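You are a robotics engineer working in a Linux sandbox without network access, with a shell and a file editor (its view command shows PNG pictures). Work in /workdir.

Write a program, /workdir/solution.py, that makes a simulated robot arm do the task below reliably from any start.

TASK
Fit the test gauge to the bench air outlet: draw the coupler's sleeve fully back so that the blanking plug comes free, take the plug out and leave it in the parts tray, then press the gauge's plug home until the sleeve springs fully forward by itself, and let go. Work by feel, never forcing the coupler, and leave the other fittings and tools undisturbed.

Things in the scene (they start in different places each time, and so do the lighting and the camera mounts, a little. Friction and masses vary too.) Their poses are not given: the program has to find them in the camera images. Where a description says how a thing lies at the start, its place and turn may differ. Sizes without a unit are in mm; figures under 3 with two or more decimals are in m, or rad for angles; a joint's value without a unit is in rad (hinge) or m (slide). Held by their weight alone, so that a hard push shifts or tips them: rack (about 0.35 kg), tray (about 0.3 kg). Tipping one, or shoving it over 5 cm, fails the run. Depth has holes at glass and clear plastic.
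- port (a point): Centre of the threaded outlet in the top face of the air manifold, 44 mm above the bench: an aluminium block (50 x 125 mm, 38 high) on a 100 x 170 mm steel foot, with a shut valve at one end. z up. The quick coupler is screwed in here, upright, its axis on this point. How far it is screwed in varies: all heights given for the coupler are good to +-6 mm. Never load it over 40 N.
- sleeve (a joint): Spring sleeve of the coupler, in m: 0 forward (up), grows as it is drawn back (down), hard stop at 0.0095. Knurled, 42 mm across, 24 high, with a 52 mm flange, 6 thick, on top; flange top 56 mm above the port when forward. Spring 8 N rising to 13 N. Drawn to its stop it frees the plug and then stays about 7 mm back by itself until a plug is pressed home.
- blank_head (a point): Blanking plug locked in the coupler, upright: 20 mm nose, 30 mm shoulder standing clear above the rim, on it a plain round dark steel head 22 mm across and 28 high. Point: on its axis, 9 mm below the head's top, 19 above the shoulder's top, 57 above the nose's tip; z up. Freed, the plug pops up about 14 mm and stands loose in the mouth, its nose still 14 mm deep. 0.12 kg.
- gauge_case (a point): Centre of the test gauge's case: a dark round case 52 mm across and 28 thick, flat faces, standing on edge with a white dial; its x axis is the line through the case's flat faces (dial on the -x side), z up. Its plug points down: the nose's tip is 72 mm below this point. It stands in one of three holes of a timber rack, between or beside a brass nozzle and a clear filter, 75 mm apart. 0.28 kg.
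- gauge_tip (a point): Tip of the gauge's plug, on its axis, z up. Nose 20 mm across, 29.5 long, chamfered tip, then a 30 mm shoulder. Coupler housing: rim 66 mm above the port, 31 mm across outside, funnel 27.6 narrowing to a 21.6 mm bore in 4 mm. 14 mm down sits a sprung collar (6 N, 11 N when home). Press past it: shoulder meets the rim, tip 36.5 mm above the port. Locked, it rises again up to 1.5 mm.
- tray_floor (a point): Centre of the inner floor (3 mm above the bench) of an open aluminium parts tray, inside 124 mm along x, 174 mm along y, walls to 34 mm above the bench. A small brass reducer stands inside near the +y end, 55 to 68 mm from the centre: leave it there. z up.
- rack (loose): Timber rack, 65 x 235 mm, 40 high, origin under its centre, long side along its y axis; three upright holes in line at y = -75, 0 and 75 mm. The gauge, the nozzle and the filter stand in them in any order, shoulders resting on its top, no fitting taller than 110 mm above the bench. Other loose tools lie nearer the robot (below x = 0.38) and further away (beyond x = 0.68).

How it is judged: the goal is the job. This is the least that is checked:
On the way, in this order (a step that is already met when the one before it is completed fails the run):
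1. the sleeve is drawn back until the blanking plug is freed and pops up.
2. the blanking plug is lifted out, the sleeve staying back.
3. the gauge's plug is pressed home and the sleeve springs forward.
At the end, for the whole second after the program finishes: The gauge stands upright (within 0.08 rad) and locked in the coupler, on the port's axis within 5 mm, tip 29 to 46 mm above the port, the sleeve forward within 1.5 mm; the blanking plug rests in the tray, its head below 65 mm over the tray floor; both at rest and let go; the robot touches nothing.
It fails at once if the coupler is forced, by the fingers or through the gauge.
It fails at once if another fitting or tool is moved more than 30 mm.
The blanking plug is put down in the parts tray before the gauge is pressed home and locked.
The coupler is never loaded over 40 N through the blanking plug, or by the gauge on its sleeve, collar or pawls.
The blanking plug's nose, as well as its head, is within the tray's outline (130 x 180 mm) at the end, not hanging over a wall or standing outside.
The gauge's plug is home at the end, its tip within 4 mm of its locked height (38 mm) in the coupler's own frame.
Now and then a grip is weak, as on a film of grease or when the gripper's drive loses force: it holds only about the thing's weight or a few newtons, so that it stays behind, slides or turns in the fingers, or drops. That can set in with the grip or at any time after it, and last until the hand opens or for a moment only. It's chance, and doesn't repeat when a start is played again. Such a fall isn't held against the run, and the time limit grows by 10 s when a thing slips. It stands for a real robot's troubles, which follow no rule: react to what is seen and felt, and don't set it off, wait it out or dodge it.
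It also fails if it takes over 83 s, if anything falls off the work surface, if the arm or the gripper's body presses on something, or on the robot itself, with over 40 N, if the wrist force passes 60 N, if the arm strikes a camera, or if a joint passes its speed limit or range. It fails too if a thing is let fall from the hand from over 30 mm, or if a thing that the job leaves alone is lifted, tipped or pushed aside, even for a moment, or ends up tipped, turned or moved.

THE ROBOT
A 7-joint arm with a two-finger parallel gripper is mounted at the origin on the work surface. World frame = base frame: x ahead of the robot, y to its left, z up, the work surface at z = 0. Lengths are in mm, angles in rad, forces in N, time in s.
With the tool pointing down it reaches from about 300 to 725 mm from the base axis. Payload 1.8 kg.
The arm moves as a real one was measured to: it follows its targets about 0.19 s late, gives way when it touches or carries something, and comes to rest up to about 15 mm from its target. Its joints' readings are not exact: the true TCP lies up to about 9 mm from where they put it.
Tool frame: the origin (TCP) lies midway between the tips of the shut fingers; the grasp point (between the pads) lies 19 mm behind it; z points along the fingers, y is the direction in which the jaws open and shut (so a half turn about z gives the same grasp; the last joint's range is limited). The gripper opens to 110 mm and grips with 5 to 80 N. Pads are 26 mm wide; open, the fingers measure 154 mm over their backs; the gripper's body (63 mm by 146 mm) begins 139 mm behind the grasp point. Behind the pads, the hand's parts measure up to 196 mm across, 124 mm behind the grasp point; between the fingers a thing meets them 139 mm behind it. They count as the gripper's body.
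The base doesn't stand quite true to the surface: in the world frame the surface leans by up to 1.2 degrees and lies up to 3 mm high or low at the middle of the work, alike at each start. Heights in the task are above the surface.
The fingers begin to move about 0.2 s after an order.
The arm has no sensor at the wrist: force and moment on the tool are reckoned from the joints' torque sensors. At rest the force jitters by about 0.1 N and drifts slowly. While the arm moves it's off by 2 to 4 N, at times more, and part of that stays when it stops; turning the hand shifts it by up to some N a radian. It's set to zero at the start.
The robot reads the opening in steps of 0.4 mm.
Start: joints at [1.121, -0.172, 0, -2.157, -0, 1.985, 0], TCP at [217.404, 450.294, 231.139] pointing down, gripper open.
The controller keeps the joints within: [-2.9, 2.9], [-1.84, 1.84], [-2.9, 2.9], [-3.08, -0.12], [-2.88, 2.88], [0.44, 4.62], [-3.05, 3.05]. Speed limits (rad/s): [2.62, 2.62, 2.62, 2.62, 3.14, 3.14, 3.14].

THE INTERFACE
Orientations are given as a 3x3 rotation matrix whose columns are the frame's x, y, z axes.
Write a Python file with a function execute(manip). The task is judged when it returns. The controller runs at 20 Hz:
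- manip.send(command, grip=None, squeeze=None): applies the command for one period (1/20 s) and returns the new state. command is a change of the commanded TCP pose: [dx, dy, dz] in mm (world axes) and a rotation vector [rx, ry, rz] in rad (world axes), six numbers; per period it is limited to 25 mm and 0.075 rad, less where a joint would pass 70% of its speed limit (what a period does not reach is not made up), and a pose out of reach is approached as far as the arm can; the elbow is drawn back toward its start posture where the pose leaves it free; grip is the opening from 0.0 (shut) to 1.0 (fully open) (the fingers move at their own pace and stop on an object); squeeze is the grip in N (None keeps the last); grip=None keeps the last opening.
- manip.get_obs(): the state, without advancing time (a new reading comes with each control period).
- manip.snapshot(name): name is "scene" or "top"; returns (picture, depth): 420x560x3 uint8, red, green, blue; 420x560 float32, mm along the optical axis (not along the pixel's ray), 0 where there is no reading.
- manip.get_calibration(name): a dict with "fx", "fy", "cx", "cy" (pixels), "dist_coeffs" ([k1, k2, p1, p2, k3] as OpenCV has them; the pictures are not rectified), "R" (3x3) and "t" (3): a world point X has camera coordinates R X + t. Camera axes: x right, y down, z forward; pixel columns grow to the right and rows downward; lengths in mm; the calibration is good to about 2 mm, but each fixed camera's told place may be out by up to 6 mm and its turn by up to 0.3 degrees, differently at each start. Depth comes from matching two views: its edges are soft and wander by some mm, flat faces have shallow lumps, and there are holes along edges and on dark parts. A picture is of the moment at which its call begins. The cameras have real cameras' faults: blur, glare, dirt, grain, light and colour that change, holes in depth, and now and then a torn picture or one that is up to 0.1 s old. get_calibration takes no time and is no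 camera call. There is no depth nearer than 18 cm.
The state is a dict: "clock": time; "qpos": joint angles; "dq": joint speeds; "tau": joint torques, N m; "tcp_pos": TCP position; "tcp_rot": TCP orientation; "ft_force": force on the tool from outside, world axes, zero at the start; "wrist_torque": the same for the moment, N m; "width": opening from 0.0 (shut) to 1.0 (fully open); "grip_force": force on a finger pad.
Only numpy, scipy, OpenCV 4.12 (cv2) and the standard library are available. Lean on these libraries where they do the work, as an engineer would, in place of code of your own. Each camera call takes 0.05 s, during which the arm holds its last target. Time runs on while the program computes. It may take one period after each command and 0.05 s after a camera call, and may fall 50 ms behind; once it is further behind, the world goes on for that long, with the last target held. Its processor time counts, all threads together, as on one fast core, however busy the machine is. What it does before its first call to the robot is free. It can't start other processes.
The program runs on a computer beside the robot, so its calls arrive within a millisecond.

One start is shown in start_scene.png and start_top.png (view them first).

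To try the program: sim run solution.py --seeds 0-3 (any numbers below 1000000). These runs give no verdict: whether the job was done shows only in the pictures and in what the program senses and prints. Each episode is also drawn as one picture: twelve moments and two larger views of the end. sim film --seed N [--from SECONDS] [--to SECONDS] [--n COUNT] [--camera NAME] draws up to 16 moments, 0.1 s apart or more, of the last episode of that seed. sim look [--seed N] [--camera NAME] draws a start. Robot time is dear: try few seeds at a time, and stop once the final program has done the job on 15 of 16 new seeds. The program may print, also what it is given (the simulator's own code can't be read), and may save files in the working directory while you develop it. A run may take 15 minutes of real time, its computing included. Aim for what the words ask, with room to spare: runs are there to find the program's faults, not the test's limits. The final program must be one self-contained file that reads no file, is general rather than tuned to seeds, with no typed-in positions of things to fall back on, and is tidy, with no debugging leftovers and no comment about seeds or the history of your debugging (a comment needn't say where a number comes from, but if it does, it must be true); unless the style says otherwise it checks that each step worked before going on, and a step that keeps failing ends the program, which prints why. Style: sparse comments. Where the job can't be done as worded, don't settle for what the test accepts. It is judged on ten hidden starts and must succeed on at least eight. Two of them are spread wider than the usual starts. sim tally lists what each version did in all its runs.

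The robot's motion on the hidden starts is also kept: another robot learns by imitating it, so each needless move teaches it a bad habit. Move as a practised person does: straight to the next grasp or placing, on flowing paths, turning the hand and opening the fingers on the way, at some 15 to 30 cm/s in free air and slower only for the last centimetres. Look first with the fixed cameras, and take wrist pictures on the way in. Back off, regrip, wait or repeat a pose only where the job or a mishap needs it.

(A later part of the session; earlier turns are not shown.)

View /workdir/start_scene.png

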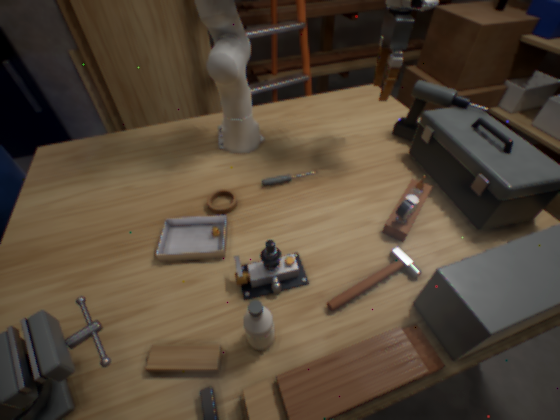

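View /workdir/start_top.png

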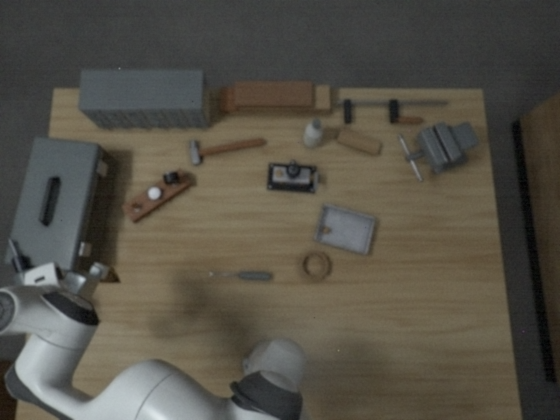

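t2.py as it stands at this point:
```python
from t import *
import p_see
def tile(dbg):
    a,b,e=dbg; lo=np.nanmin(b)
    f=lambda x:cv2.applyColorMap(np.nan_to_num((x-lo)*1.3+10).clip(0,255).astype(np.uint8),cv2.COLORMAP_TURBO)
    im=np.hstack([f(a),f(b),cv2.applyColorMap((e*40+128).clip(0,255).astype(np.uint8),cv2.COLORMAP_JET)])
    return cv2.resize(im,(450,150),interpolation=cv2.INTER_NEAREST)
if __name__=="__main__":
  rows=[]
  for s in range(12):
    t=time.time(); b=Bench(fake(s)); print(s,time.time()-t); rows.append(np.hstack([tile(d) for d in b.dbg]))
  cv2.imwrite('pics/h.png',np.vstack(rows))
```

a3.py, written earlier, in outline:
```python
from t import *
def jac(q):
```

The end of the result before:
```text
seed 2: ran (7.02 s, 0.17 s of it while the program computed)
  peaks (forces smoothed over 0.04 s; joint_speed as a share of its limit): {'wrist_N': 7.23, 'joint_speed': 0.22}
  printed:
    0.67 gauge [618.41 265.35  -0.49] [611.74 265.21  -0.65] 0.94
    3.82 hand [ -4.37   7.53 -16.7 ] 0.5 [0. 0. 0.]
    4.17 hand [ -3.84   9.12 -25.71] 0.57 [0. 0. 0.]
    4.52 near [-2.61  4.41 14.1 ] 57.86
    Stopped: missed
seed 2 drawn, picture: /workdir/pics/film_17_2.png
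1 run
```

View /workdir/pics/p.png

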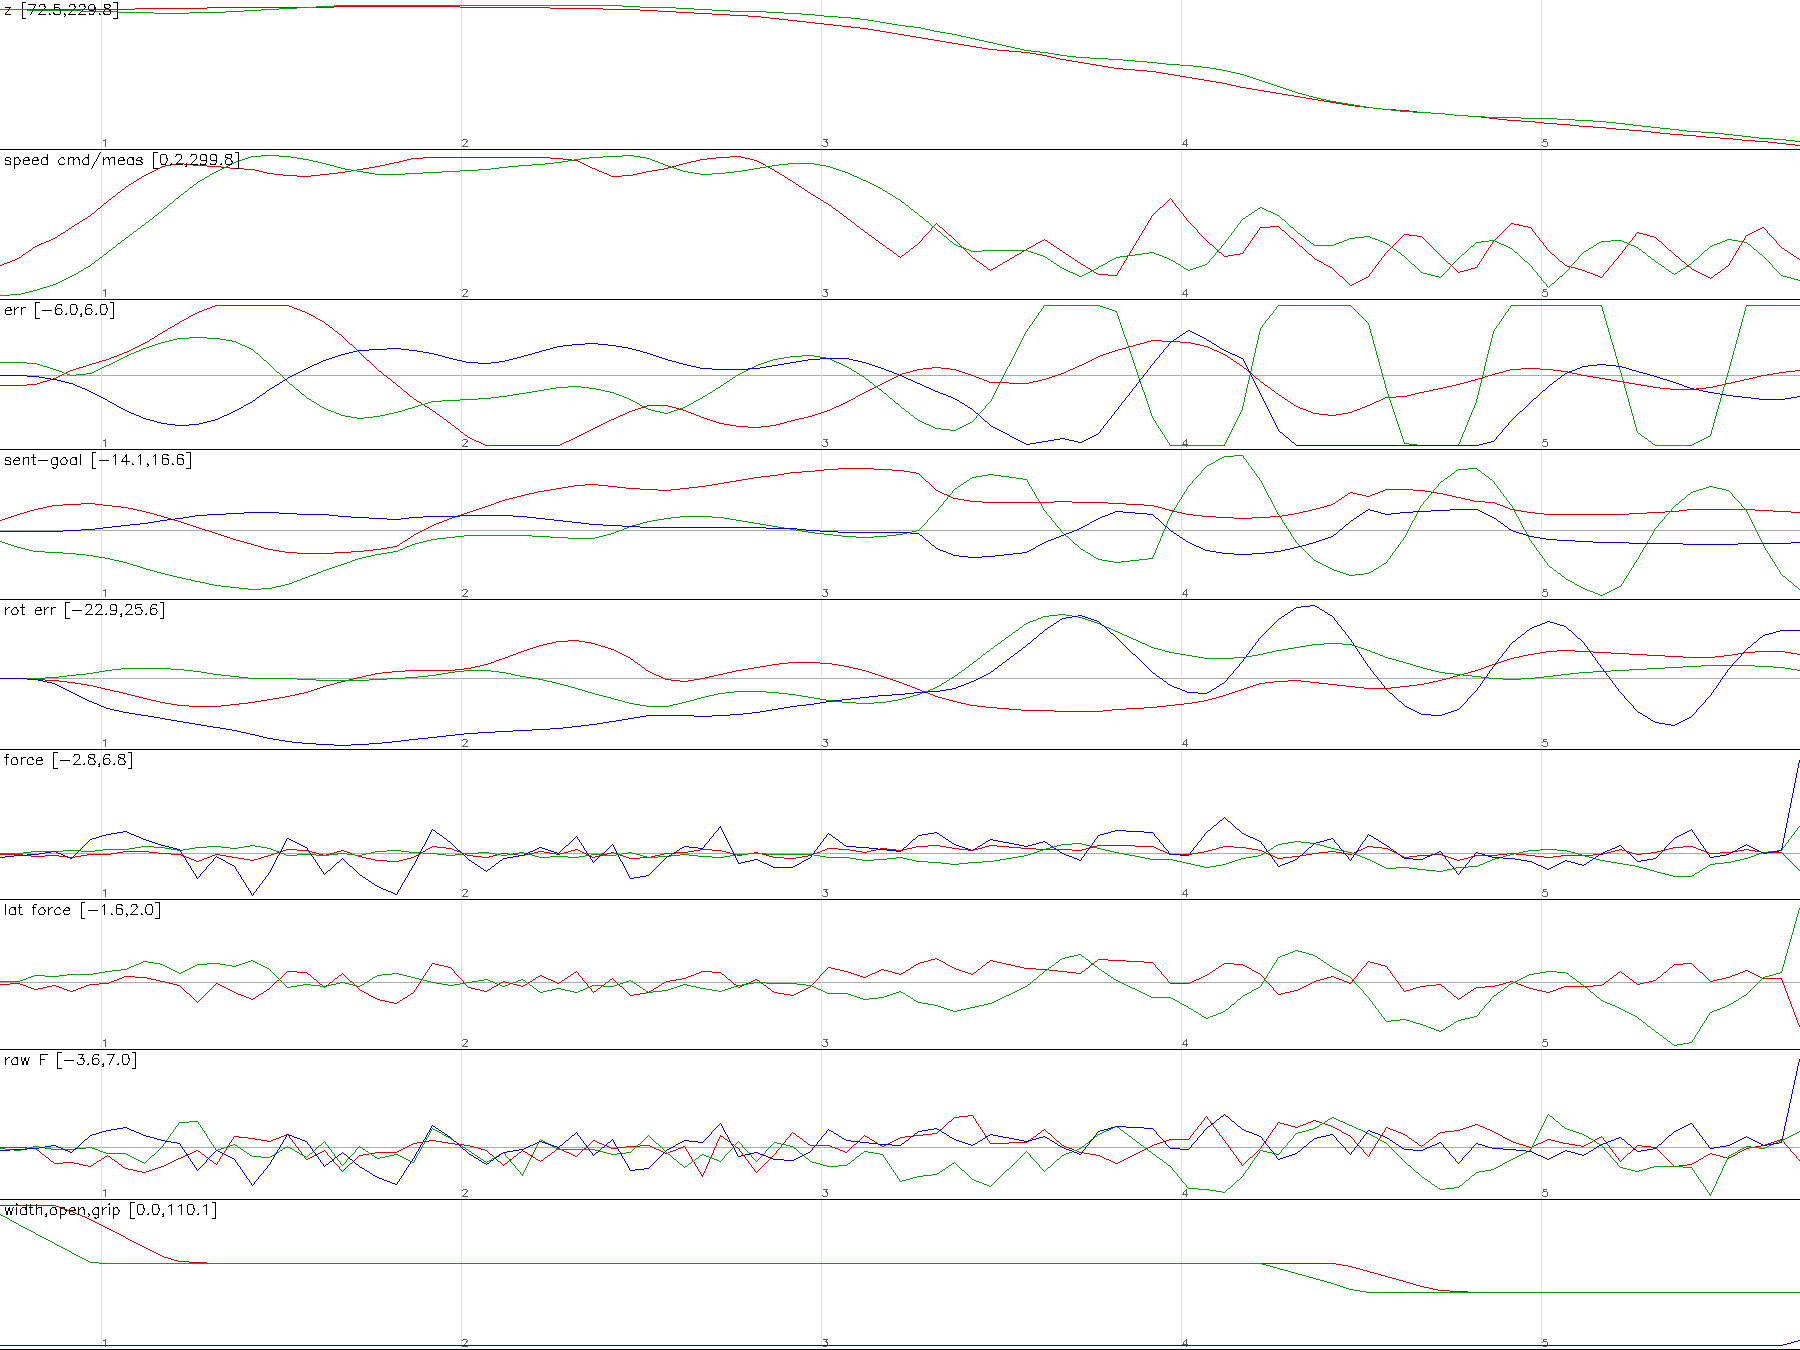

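```bash
cd /workdir; cat > t3.py <<'E'
from t2 import *
rows=[]
for f in(548,611):
    S=pickle.load(open(f'data/e1_{f}.pkl','rb')); m=Fake(S); sc=Camera(m,'scene'); r=[]
    for k in'abcd':
        o=S[k][1]; lv=rot(sc.lean); raw=lv@(o['tcp_pos']-PIVOT)+PIVOT; R=lv@o['tcp_rot']; sh=hand_shape(o['width']*110)
        for fr in S[k][0]:
            t=time.time();p,a=finish(sc.fit(fr[1],lambda p:[(sh,raw+p,R)],[0,0,0],[1.5]*3,[raw-20*R[:,2],raw-150*R[:,2]],55,sc.backdrop)); print(f,k,p,round(a,2),round(time.time()-t,2))
        r.append(cv2.resize(tile(sc.debug),(900,420),interpolation=0))
    rows+=[np.hstack(r[:2]),np.hstack(r[2:])]
cv2.imwrite('pics/h.png',np.vstack(rows))
E
python3 t3.py
```

View /workdir/pics/h.png

```text
548 a [  2.09   6.11 -12.03] 0.67 0.1
548 a [  1.89   6.41 -14.15] 0.66 0.09
548 a [  1.36   6.85 -15.31] 0.66 0.09
548 b [-2.72  1.91 -7.19] 0.75 0.09
548 b [-2.31  1.95 -7.32] 0.75 0.09
548 b [-1.93  2.36 -7.41] 0.75 0.1
548 c [  1.39   2.23 -12.89] 0.67 0.11
548 c [  1.73   2.5  -12.36] 0.67 0.1
548 c [  1.52   2.3  -15.02] 0.65 0.1
548 d [ 2.35  6.39 -6.02] 0.67 0.12
548 d [ 2.38  6.42 -6.27] 0.67 0.11
548 d [ 1.73  7.32 -6.31] 0.65 0.09
611 a [ -2.32   7.84 -10.17] 0.54 0.09
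611 a [ -2.3    7.55 -10.97] 0.53 0.09
611 a [-2.19  7.87 -9.98] 0.53 0.09
611 b [-7.52  8.3  -9.23] 0.63 0.08
611 b [-7.35  7.82 -9.01] 0.63 0.08
611 b [-7.86  8.31 -9.81] 0.66 0.08
611 c [ -7.4    8.26 -20.57] 0.62 0.09
611 c [ -7.2    7.98 -19.81] 0.62 0.09
611 c [ -7.31   7.55 -18.69] 0.63 0.07
611 d [-2.57  7.5  -9.48] 0.49 0.08
611 d [-2.02  8.15 -7.25] 0.51 0.08
611 d [-2.59  7.58 -8.5 ] 0.51 0.08
```

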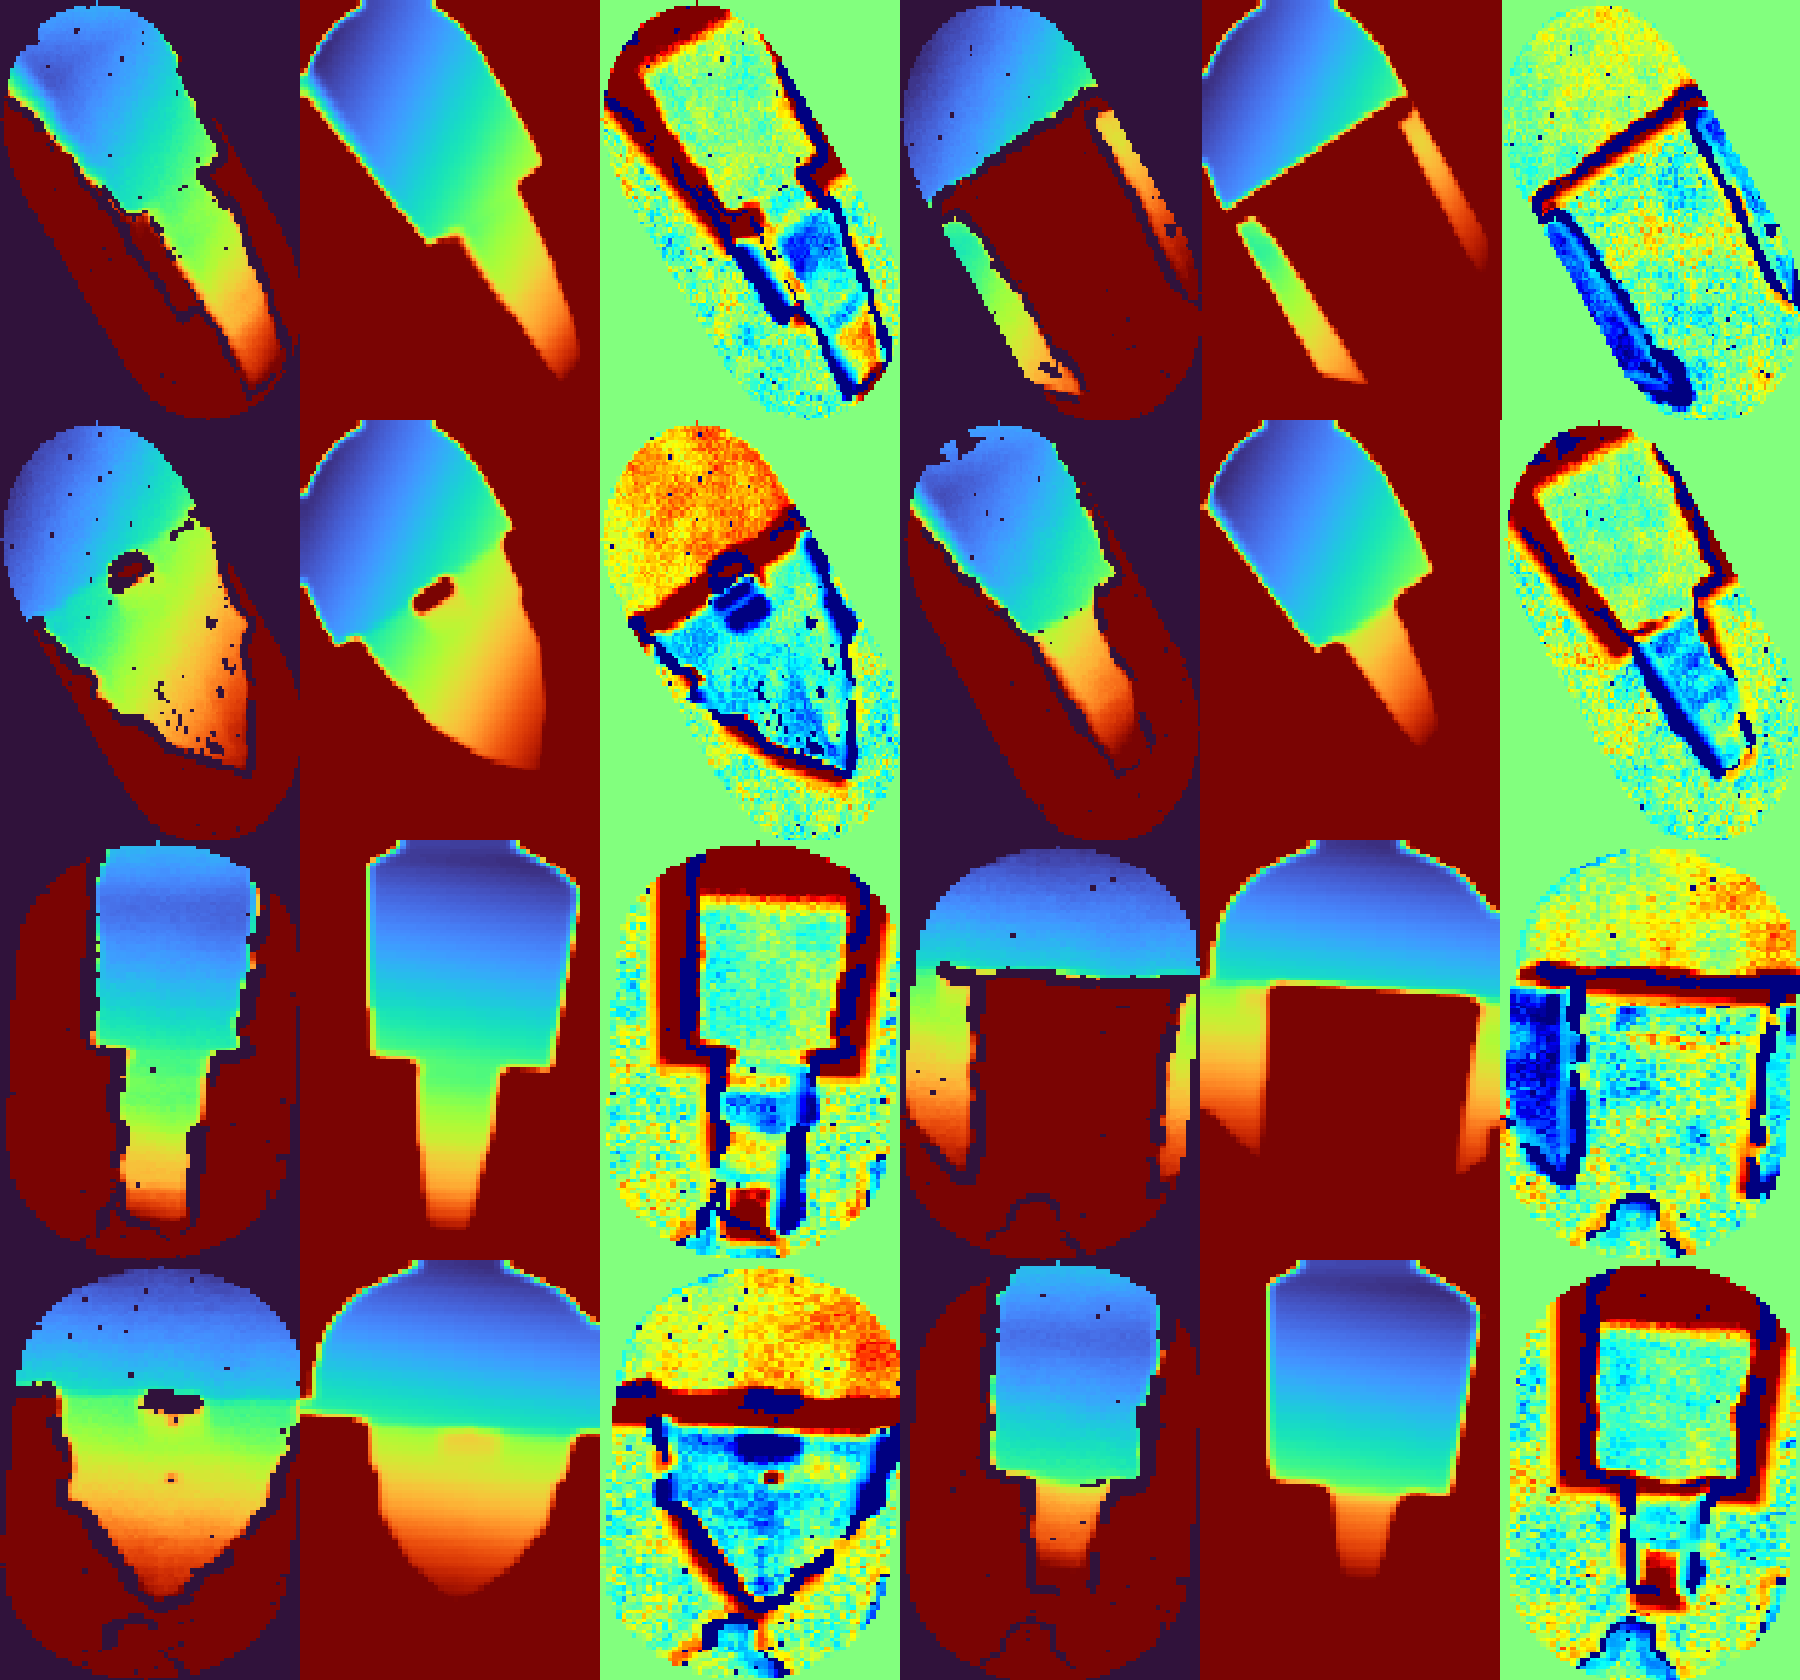

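```bash
cd /workdir; cat > t4.py <<'E'
from t2 import *
from scipy.optimize import least_squares
import sys
V=[]
for n,f in enumerate((548,611)):
    S=pickle.load(open(f'data/e1_{f}.pkl','rb')); m=Fake(S); sc=Camera(m,'scene')
    for k in'abcd':
        o=S[k][1]; lv=rot(sc.lean); raw=lv@(o['tcp_pos']-PIVOT)+PIVOT; R=lv@o['tcp_rot']
        d=merge([x[1] for x in S[k][0]]); w=o['width']*110
        pts=np.array([raw+R@[x,y,z] for x in(-40,40) for y in(-85,85) for z in(5,-190)])
        uv=cv2.projectPoints((pts-sc.eye)@sc.R.T,np.zeros(3),np.zeros(3),sc.K,sc.dist)[0].reshape(-1,2)
        u0,v0=uv.min(0).clip(0).astype(int);u1,v1=uv.max(0).astype(int); W=np.s_[v0:v1,u0:u1]; size=(u1-u0,v1-v0); fine=(2*size[0],2*size[1])
        V.append((n,raw,R,w,d[W],cv2.resize(sc.backdrop[W],fine),np.ascontiguousarray(cv2.resize(sc.rays[W],fine).reshape(-1,3).T),sc.eye,size))
names='bx by bz0 bz1 fx0 fxs tipz a1 s1 a2 s2 a3 top cx cy0 cy1 cz0 cz1'.split()
x0=np.r_[27,73,162,235,12,1,0,2,52,11,30,36,122,15,11,39,115,145, 1,4,-5,8]
def shape(x,w):
    bx,by,bz0,bz1,fx0,fxs,tipz,a1,s1,a2,s2,a3,top,cx,cy0,cy1,cz0,cz1=x[:18]
    sh=[box([-bx,-by,-bz1],[bx,by,-bz0])];h=w/2
    for s in(1,-1):
        sh.append(hull([[0,-s,0],[0,0,1],[0,0,-1],[1,0,fxs/100],[-1,0,fxs/100],[0,s,s1/100],[0,s,s2/100],[0,s,0]],[-h,tipz,top,fx0,fx0,h+a1,h+a2,h+a3]))
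        lo,hi=sorted([s*(h+cy0),s*(h+cy1)]); sh.append(box([-cx,lo,-cz1],[cx,hi,-cz0]))
    return sh
INV=int(sys.argv[1]); SIG=float(sys.argv[2])
def model(x,v):
    n,raw,R,w,d,bg,rays,eye,size=v
    off=np.r_[x[18+2*n:20+2*n],(-4.9,-2.5)[n]]
    e=((eye-raw-off)@R).astype(np.float32); r=R.T.astype(np.float32)@rays; z=bg.ravel()
    for s in shape(x,w): z=np.minimum(z,s(e,r))
    z=z.reshape(bg.shape)
    f=lambda a:cv2.GaussianBlur(cv2.resize(a,size,interpolation=cv2.INTER_AREA),(0,0),SIG)
    return 1/f(1/z) if INV else f(z)
x=x0.astype(float)
for it in range(14):
    A=[];b=[];cost=0;dbg=[]
    for v in V:
        m=model(x,v); d=v[4]; seen=np.isfinite(d); sp=np.sqrt(9+.3*sum(g**2 for g in np.gradient(m))); e=np.nan_to_num(d-m)
        wt=(1/sp/np.sqrt(1+(e/sp)**2/2))[seen]; cost+=np.log1p((e/sp)**2/2)[seen].sum(); dbg.append((d,m,e/sp))
        A.append(np.array([((model(x+s,v)-model(x-s,v))/2)[seen]*wt for s in np.eye(len(x))*1.0]).T); b.append(e[seen]*wt)
    A=np.vstack(A);b=np.concatenate(b); x+=np.clip(1.5*np.linalg.solve(A.T@A+2*np.eye(len(x)),A.T@b),-3,3)
print(INV,SIG,cost,dict(zip(names,x.round(1).tolist())),x[18:])
T=[cv2.resize(tile(d),(900,420),interpolation=0) for d in dbg]
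cv2.imwrite(f'pics/h{INV}_{SIG}.png',np.vstack([np.hstack(T[i:i+2]) for i in range(0,8,2)]))
E
export OMP_NUM_THREADS=1 OPENBLAS_NUM_THREADS=1; for a in "0 1.2" "1 1.2" "0 0.8" "1 0.8"; do python3 t4.py $a & done; wait
```

View /workdir/pics/h1_1.2.png

```text
0 1.2 63584.3 {'bx': 25.4, 'by': 73.4, 'bz0': 159.8, 'bz1': 251.9, 'fx0': 11.8, 'fxs': 1.2, 'tipz': -1.4, 'a1': 2.4, 's1': 55.0, 'a2': 5.7, 's2': 39.8, 'a3': 38.9, 'top': 124.0, 'cx': 15.0, 'cy0': 11.2, 'cy1': 42.3, 'cz0': 119.3, 'cz1': 147.0} [ 2.86  4.93 -2.84  8.36]
1 0.8 66376.49 {'bx': 25.6, 'by': 73.4, 'bz0': 159.9, 'bz1': 242.6, 'fx0': 11.2, 'fxs': 1.7, 'tipz': 0.7, 'a1': 2.1, 's1': 56.6, 'a2': 7.1, 's2': 37.8, 'a3': 38.7, 'top': 123.6, 'cx': 14.8, 'cy0': 11.8, 'cy1': 42.4, 'cz0': 118.5, 'cz1': 147.5} [ 2.58  4.93 -3.    8.56]
0 0.8 67297.7 {'bx': 26.1, 'by': 73.9, 'bz0': 159.6, 'bz1': 239.4, 'fx0': 11.7, 'fxs': 1.6, 'tipz': 0.7, 'a1': 2.9, 's1': 54.3, 'a2': 6.5, 's2': 39.5, 'a3': 39.1, 'top': 123.7, 'cx': 15.3, 'cy0': 11.6, 'cy1': 42.8, 'cz0': 118.3, 'cz1': 147.0} [ 2.09  4.78 -3.48  8.6 ]
1 1.2 61773.28 {'bx': 24.9, 'by': 72.7, 'bz0': 160.3, 'bz1': 256.4, 'fx0': 11.3, 'fxs': 1.1, 'tipz': -2.6, 'a1': 1.9, 's1': 53.1, 'a2': 5.8, 's2': 38.8, 'a3': 38.5, 'top': 123.9, 'cx': 14.5, 'cy0': 11.3, 'cy1': 41.7, 'cz0': 119.0, 'cz1': 147.7} [ 3.38  5.11 -2.36  8.16]
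```

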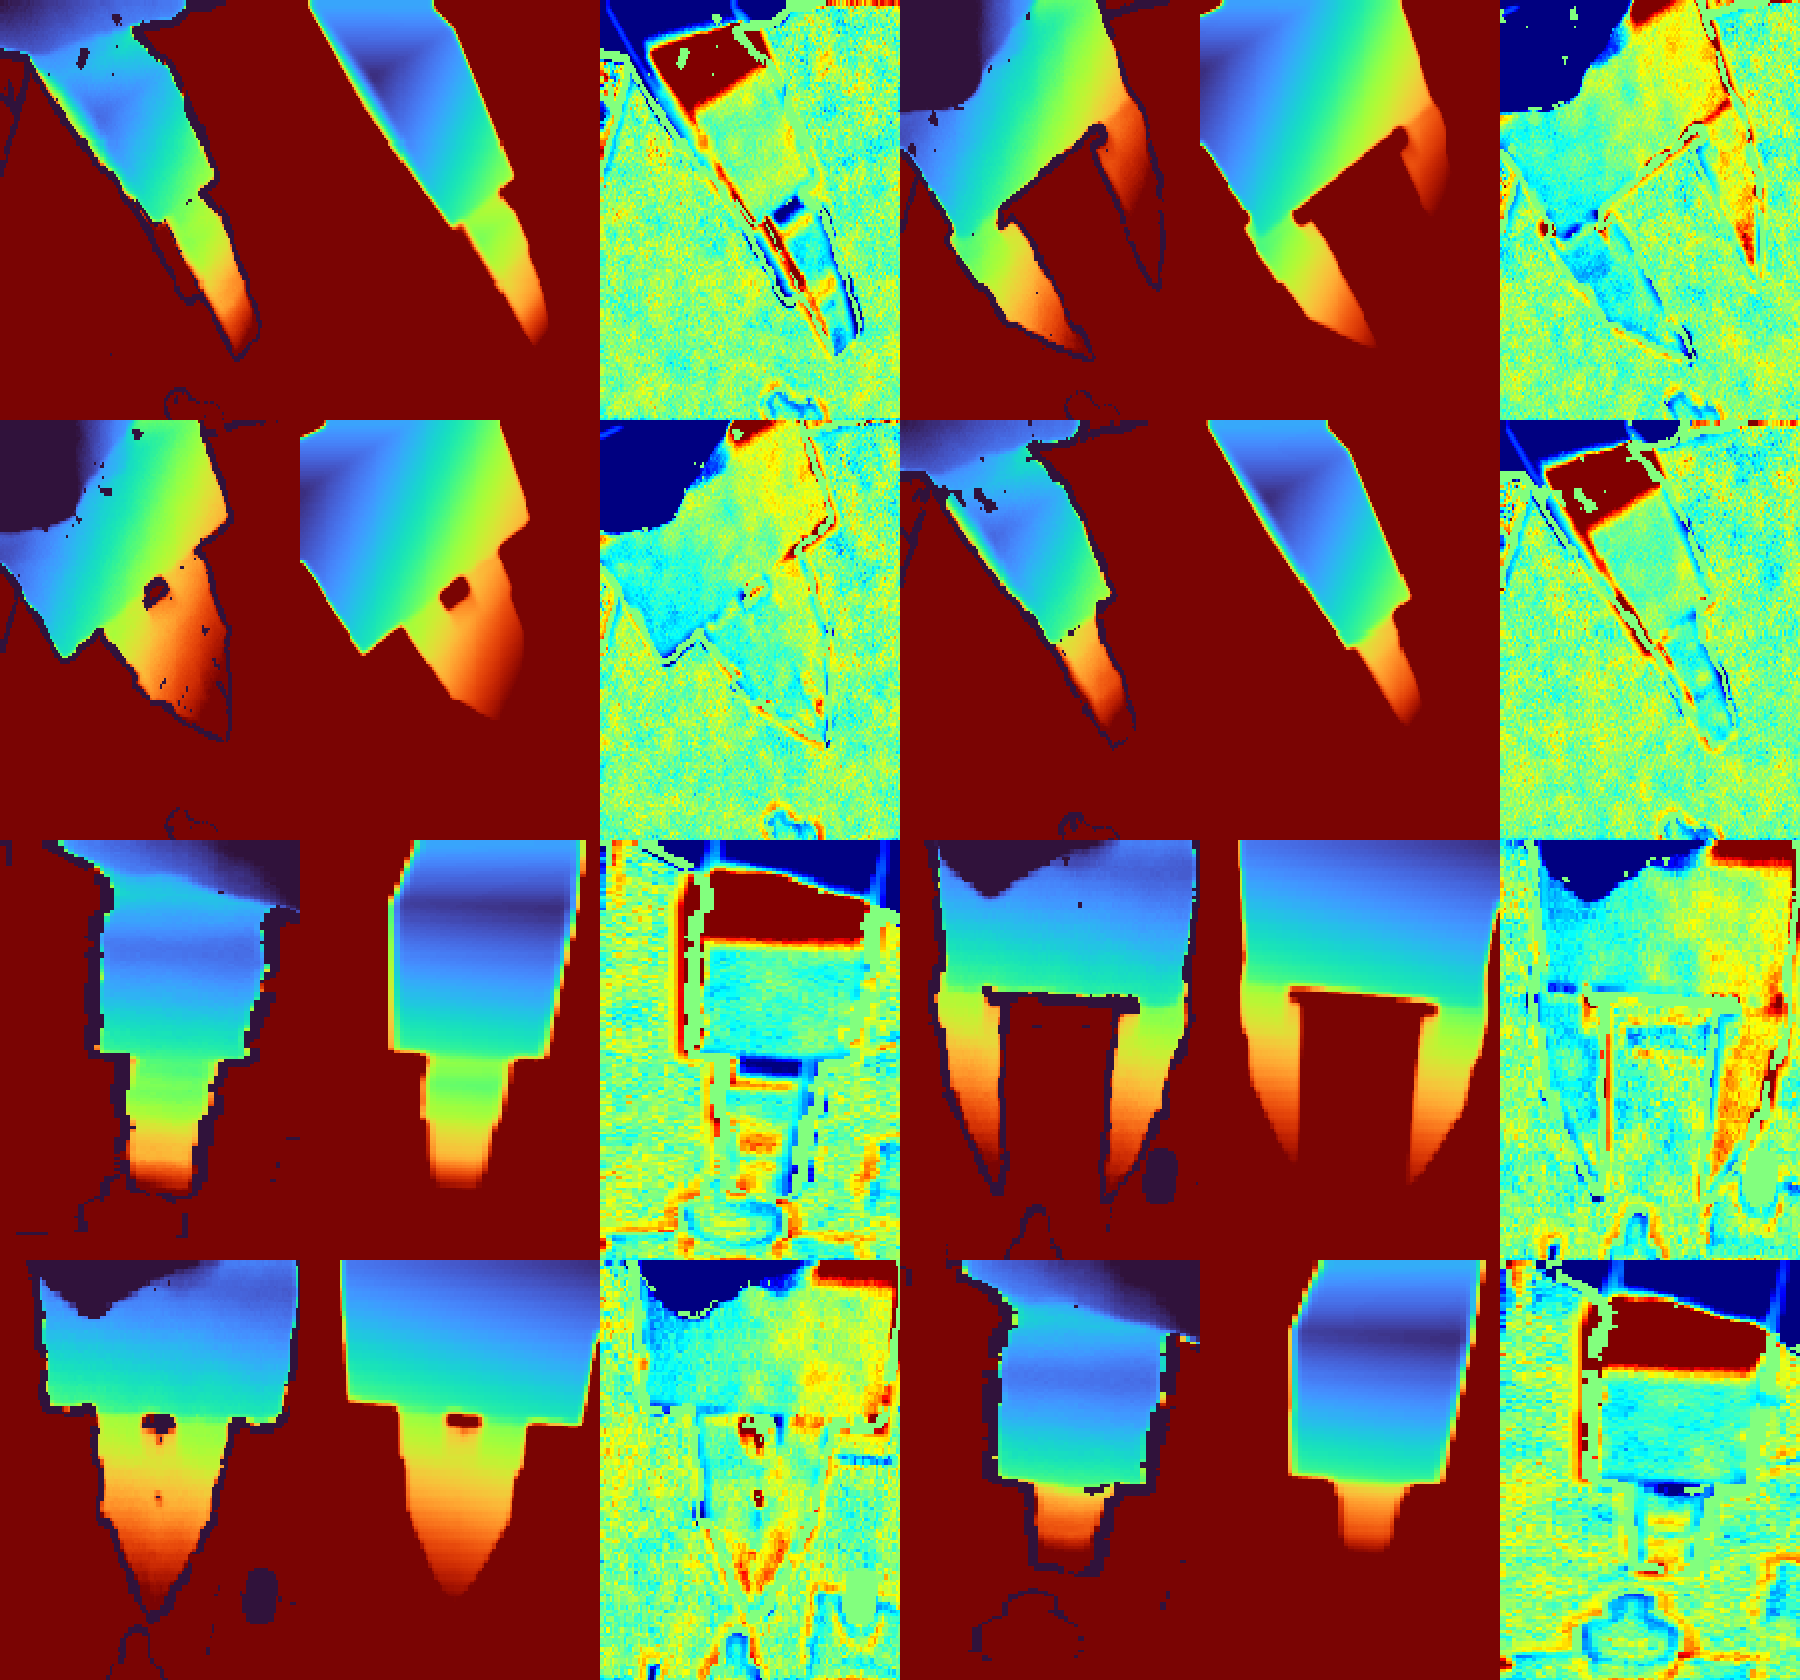

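```bash
cd /workdir; python3 - <<'E'
s=open('t4.py').read()
s=s.replace("x0=np.r_[27,73,162,235,12,1,0,2,52,11,30,36,122,15,11,39,115,145, 1,4,-5,8]","x0=np.r_[25,73,160,230,11.5,1,-1,2,53,6,39,38.5,124,14.5,11,42,119,148, 3,5,-3,8,0,0,0,0,0,0,0,0]")
s=s.replace("    e=((eye-raw-off)@R)","    R=turn(x[22+[q is v for q in V].index(True)]/50)@R\n    e=((eye-raw-off)@R)").replace("    A=np.vstack(A);","    A=np.vstack(A);A[:,3]=0;")
open('t4.py','w').write(s)
E
export OMP_NUM_THREADS=1 OPENBLAS_NUM_THREADS=1; for a in "1 1.2" "1 1.0" "1 1.4"; do python3 t4.py $a & done; wait
cat > a4.py <<'E'
from a3 import *
L=pickle.load(open('data/r2.pkl','rb'))['L']
for o in L[44::2]: print('%.2f'%o['clock'],o['sent']-o['pos'],o['dq']*1000)
E
python3 a4.py
```

View /workdir/pics/h1_1.2.png

```text
1 1.0 64058.98 {'bx': 25.2, 'by': 73.1, 'bz0': 160.5, 'bz1': 230.0, 'fx0': 11.0, 'fxs': 1.4, 'tipz': -0.6, 'a1': 2.1, 's1': 57.6, 'a2': 6.5, 's2': 38.2, 'a3': 38.5, 'top': 123.6, 'cx': 14.3, 'cy0': 11.7, 'cy1': 42.1, 'cz0': 119.3, 'cz1': 147.3} [ 3.09  4.67 -2.67  7.61  1.75  1.86  2.07  1.77  1.36  1.68  1.67  1.14]
1 1.4 65594.14 {'bx': 24.9, 'by': 72.9, 'bz0': 160.8, 'bz1': 230.0, 'fx0': 10.9, 'fxs': 1.5, 'tipz': -2.9, 'a1': 2.0, 's1': 53.1, 'a2': 6.5, 's2': 37.7, 'a3': 38.5, 'top': 123.8, 'cx': 14.2, 'cy0': 11.3, 'cy1': 41.8, 'cz0': 119.4, 'cz1': 147.6} [ 3.41  4.77 -2.35  7.47  1.43  1.83  2.1   1.61  1.22  1.68  1.7   1.08]
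1 1.2 64127.52 {'bx': 25.0, 'by': 73.0, 'bz0': 160.6, 'bz1': 230.0, 'fx0': 11.0, 'fxs': 1.4, 'tipz': -1.2, 'a1': 1.7, 's1': 57.4, 'a2': 6.5, 's2': 37.9, 'a3': 38.5, 'top': 123.7, 'cx': 14.3, 'cy0': 11.5, 'cy1': 41.9, 'cz0': 119.3, 'cz1': 147.4} [ 3.28  4.71 -2.52  7.45  1.61  1.84  2.11  1.66  1.36  1.66  1.66  1.16]
2.92 [ 46.45 -37.53  -6.94] [-407.53  544.17 -103.65  499.45  277.6     0.47 -676.9 ]
3.02 [ 41.57 -32.76  -9.03] [-435.07  564.95  -43.94  507.    272.54    0.59 -617.79]
3.12 [ 34.78 -24.9  -10.38] [-407.16  539.95    2.22  468.38  240.73    0.03 -510.9 ]
3.22 [ 26.78 -14.55 -10.84] [-317.97  476.68    1.41  388.33  190.6    -0.18 -386.69]
3.32 [ 14.68   1.11 -14.38] [-275.12  367.18   83.64  268.95  120.38   -1.18 -240.53]
3.42 [  7.57  14.22 -15.33] [-201.7   224.39  177.46   75.33   50.72   39.3  -101.27]
3.57 [ 6.96  7.37 -7.84] [-81.55 124.44 203.77  -1.59  14.12  72.1    0.54]
3.67 [ 6.22 -9.87 -5.3 ] [-66.19  66.92 132.26 -20.87   4.57  96.    -0.73]
3.77 [  4.66 -15.02  -4.85] [-159.9     9.49   84.83  -73.37   -0.09  142.43   -0.23]
3.92 [ 2.54 -2.46 -6.32] [-226.18    0.92   81.43  -90.17   -0.34  139.36  -51.29]
4.02 [  0.88  20.17 -16.12] [-162.23   -1.09  109.15 -103.87    2.08  134.61  -35.73]
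4.12 [  1.12  24.35 -19.7 ] [ -66.19    2.37  209.99 -176.89   11.05  189.03    0.22]
4.22 [  3.37   7.13 -16.1 ] [  -2.79   41.56  218.72 -176.48   12.59  207.42   40.36]
4.32 [  6.45 -17.21  -8.58] [ -42.69   74.64  137.78 -112.4     0.    168.71   27.88]
4.42 [  9.19 -22.82  -2.59] [-171.     75.42   48.08  -30.57    0.17  107.37    0.68]
4.52 [ 10.22 -13.84   4.53] [-253.96   40.17   42.25    0.01    0.18   89.76  -30.93]
4.62 [10.82  4.37  4.54] [-231.36    3.85   72.59   18.19   -0.04   15.87  -70.73]
4.72 [ 9.3  20.09  4.49] [-134.82    0.5   135.02   23.96    0.18    6.8   -10.34]
4.82 [ 6.77 16.01  4.39] [-14.71  -0.33 177.91  24.52   0.08   0.71  -0.29]
4.92 [ 4.24 -3.86 -2.22] [  1.31  -0.56 163.79  11.54   1.61  -0.89  26.12]
5.02 [  3.1  -23.43  -7.2 ] [-44.11   9.31  63.34  -2.48   0.     0.49  -0.67]
5.12 [  3.55 -24.    -9.5 ] [-162.96   32.21   13.9   -29.6    -1.07   51.34   -0.35]
5.22 [  4.17 -12.65  -9.65] [-211.97   52.37   30.6   -39.16    0.17   83.71  -30.2 ]
5.32 [ 5.13  9.28 -8.99] [-165.36   55.91   78.12  -40.11  -12.7    91.56  -38.42]
5.42 [ 5.78 17.57 -8.14] [-43.71  48.16 147.47 -38.97 -26.44  87.43  -0.15]
5.52 [ 5.5   8.61 -7.49] [  1.39  44.86 201.84 -30.32 -20.21  87.11  37.57]
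5.62 [  4.44 -14.12  -7.03] [  1.34  43.72 136.49 -31.14 -19.28  91.13  73.4 ]
5.72 [  3.64 -26.2   -7.12] [-38.35  18.9    2.97 -21.19  22.4   59.5   -0.11]
```

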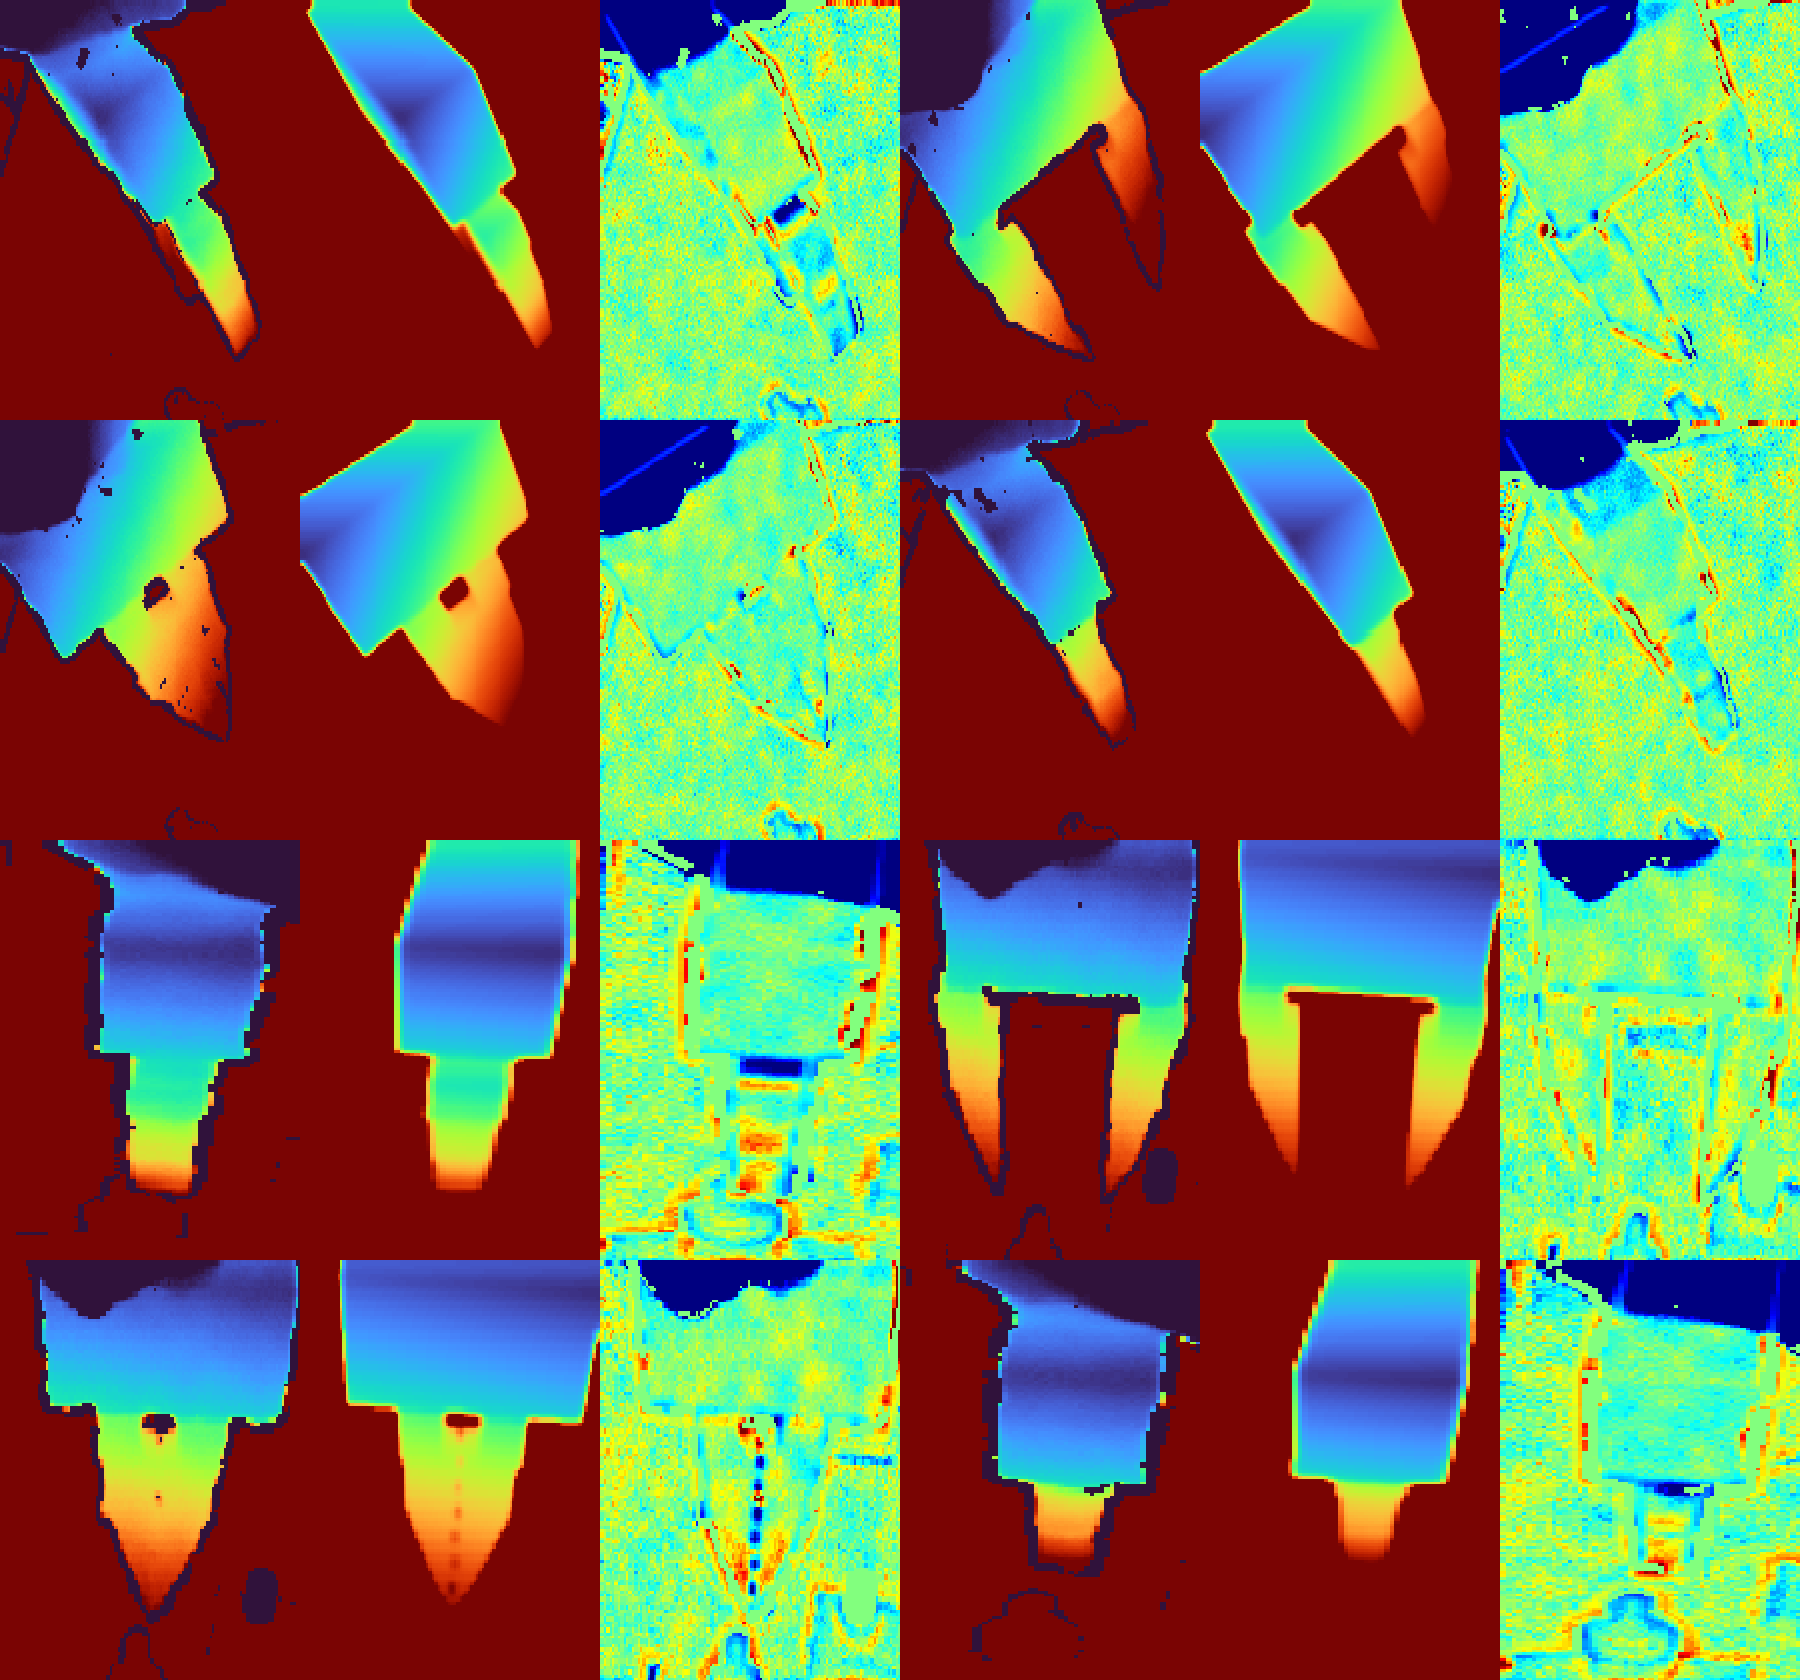

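```bash
cd /workdir; cat > a5.py <<'E'
from a3 import *
from scipy.optimize import least_squares
L=pickle.load(open('data/r2.pkl','rb'))['L']
T=np.array([o['clock'] for o in L]); U=np.array([o['sent'] for o in L]); Y=np.array([o['pos'] for o in L])
U-=0
def sim(p,u,T,y0):
    w,z,d,tf=p[:4]; t=np.arange(T[0]-.05,T[-1]+.01,.005); uu=u[np.clip(np.searchsorted(T-.05,t-abs(d),'right')-1,0,None)]
    uu=np.interp(t-abs(d),t,u[np.clip(np.searchsorted(T-.05,t,'right')-1,0,None)])
    y=y0;v=0;o=[];f=y0
    for a in uu: f+=(a-f)*min(1,.005/abs(tf)); v+=.005*(w*w*(f-y)-2*z*w*v); y+=.005*v; o.append(y)
    return np.interp(T,t,o)
k=T>3.3
r=least_squares(lambda p:(sim(p,U[:,1],T,Y[0,1])+p[4]-Y[:,1])[k],[7,.6,.03,.02,0]); print(r.x,r.fun.std())
w,z,d,tf=r.x[:4]
def loop(kp,ki,kd,w=w,z=z):
    y=v=f=I=0;pe=0;o=[];buf=[0]*max(1,int(abs(d)/.005))
    for k in range(60):
        e=-y;I+=ki*.05*e;u=5+I+kp*e+kd*(e-pe)/.05;pe=e
        for i in range(10):
            buf.append(u);a=buf.pop(0);f+=(a-f)*min(1,.005/abs(tf));v+=.005*(w*w*(f-y)-2*z*w*v);y+=.005*v
        o.append(y)
    return np.array(o)
res=sorted((sum(abs(loop(kp,ki,kd,w*s,z*q)).sum() for s,q in((1,1),(.8,.8),(1.4,1.4))),kp,ki,kd) for kp in(0,.2,.4,.7,1) for ki in(1.5,2,2.5,3,4) for kd in(0,.03,.06,.1))
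for x in res[:12]: print(x)
print(loop(.4,2.5,0)[:30],loop(*res[0][1:])[:30],loop(.4,3,.05)[:30],sep='\n')
E
python3 a5.py
```

```text
[9.24 0.48 0.1  0.   1.14] 2.4455641689278766
(np.float64(103.48484893833268), 0.4, 4, 0.06)
(np.float64(107.12835724615755), 0.4, 3, 0.06)
(np.float64(107.90524832544344), 0.4, 4, 0.1)
(np.float64(110.04639489085581), 0.2, 4, 0.1)
(np.float64(112.75945324783942), 0.2, 3, 0.06)
(np.float64(113.74096550598003), 0.2, 4, 0.06)
(np.float64(120.56187130975383), 0.4, 2.5, 0.06)
(np.float64(121.02618000941467), 0.4, 3, 0.1)
(np.float64(121.35646800974283), 0.2, 3, 0.1)
(np.float64(122.86161997493994), 0.2, 2.5, 0.06)
(np.float64(125.20334527010229), 0.2, 3, 0.03)
(np.float64(125.51624027738555), 0.4, 3, 0.03)
[ 0.    0.01  0.59  1.72  3.    4.11  4.83  5.05  4.74  4.    2.98  1.87  0.83  0.02 -0.48 -0.66 -0.54 -0.21  0.23  0.67  1.03  1.25  1.29  1.17
  0.93  0.62  0.29  0.   -0.2  -0.31]
[ 0.    0.01  0.59  1.72  2.99  4.02  4.48  4.28  3.52  2.44  1.32  0.4  -0.18 -0.4  -0.34 -0.12  0.12  0.28  0.32  0.25  0.1  -0.05 -0.18 -0.24
 -0.23 -0.17 -0.08 -0.    0.05  0.07]
[ 0.    0.01  0.59  1.72  2.99  4.03  4.55  4.46  3.84  2.9   1.91  1.07  0.52  0.27  0.27  0.42  0.59  0.7   0.71  0.61  0.45  0.27  0.11 -0.
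 -0.05 -0.04 -0.    0.05  0.08  0.1 ]
```

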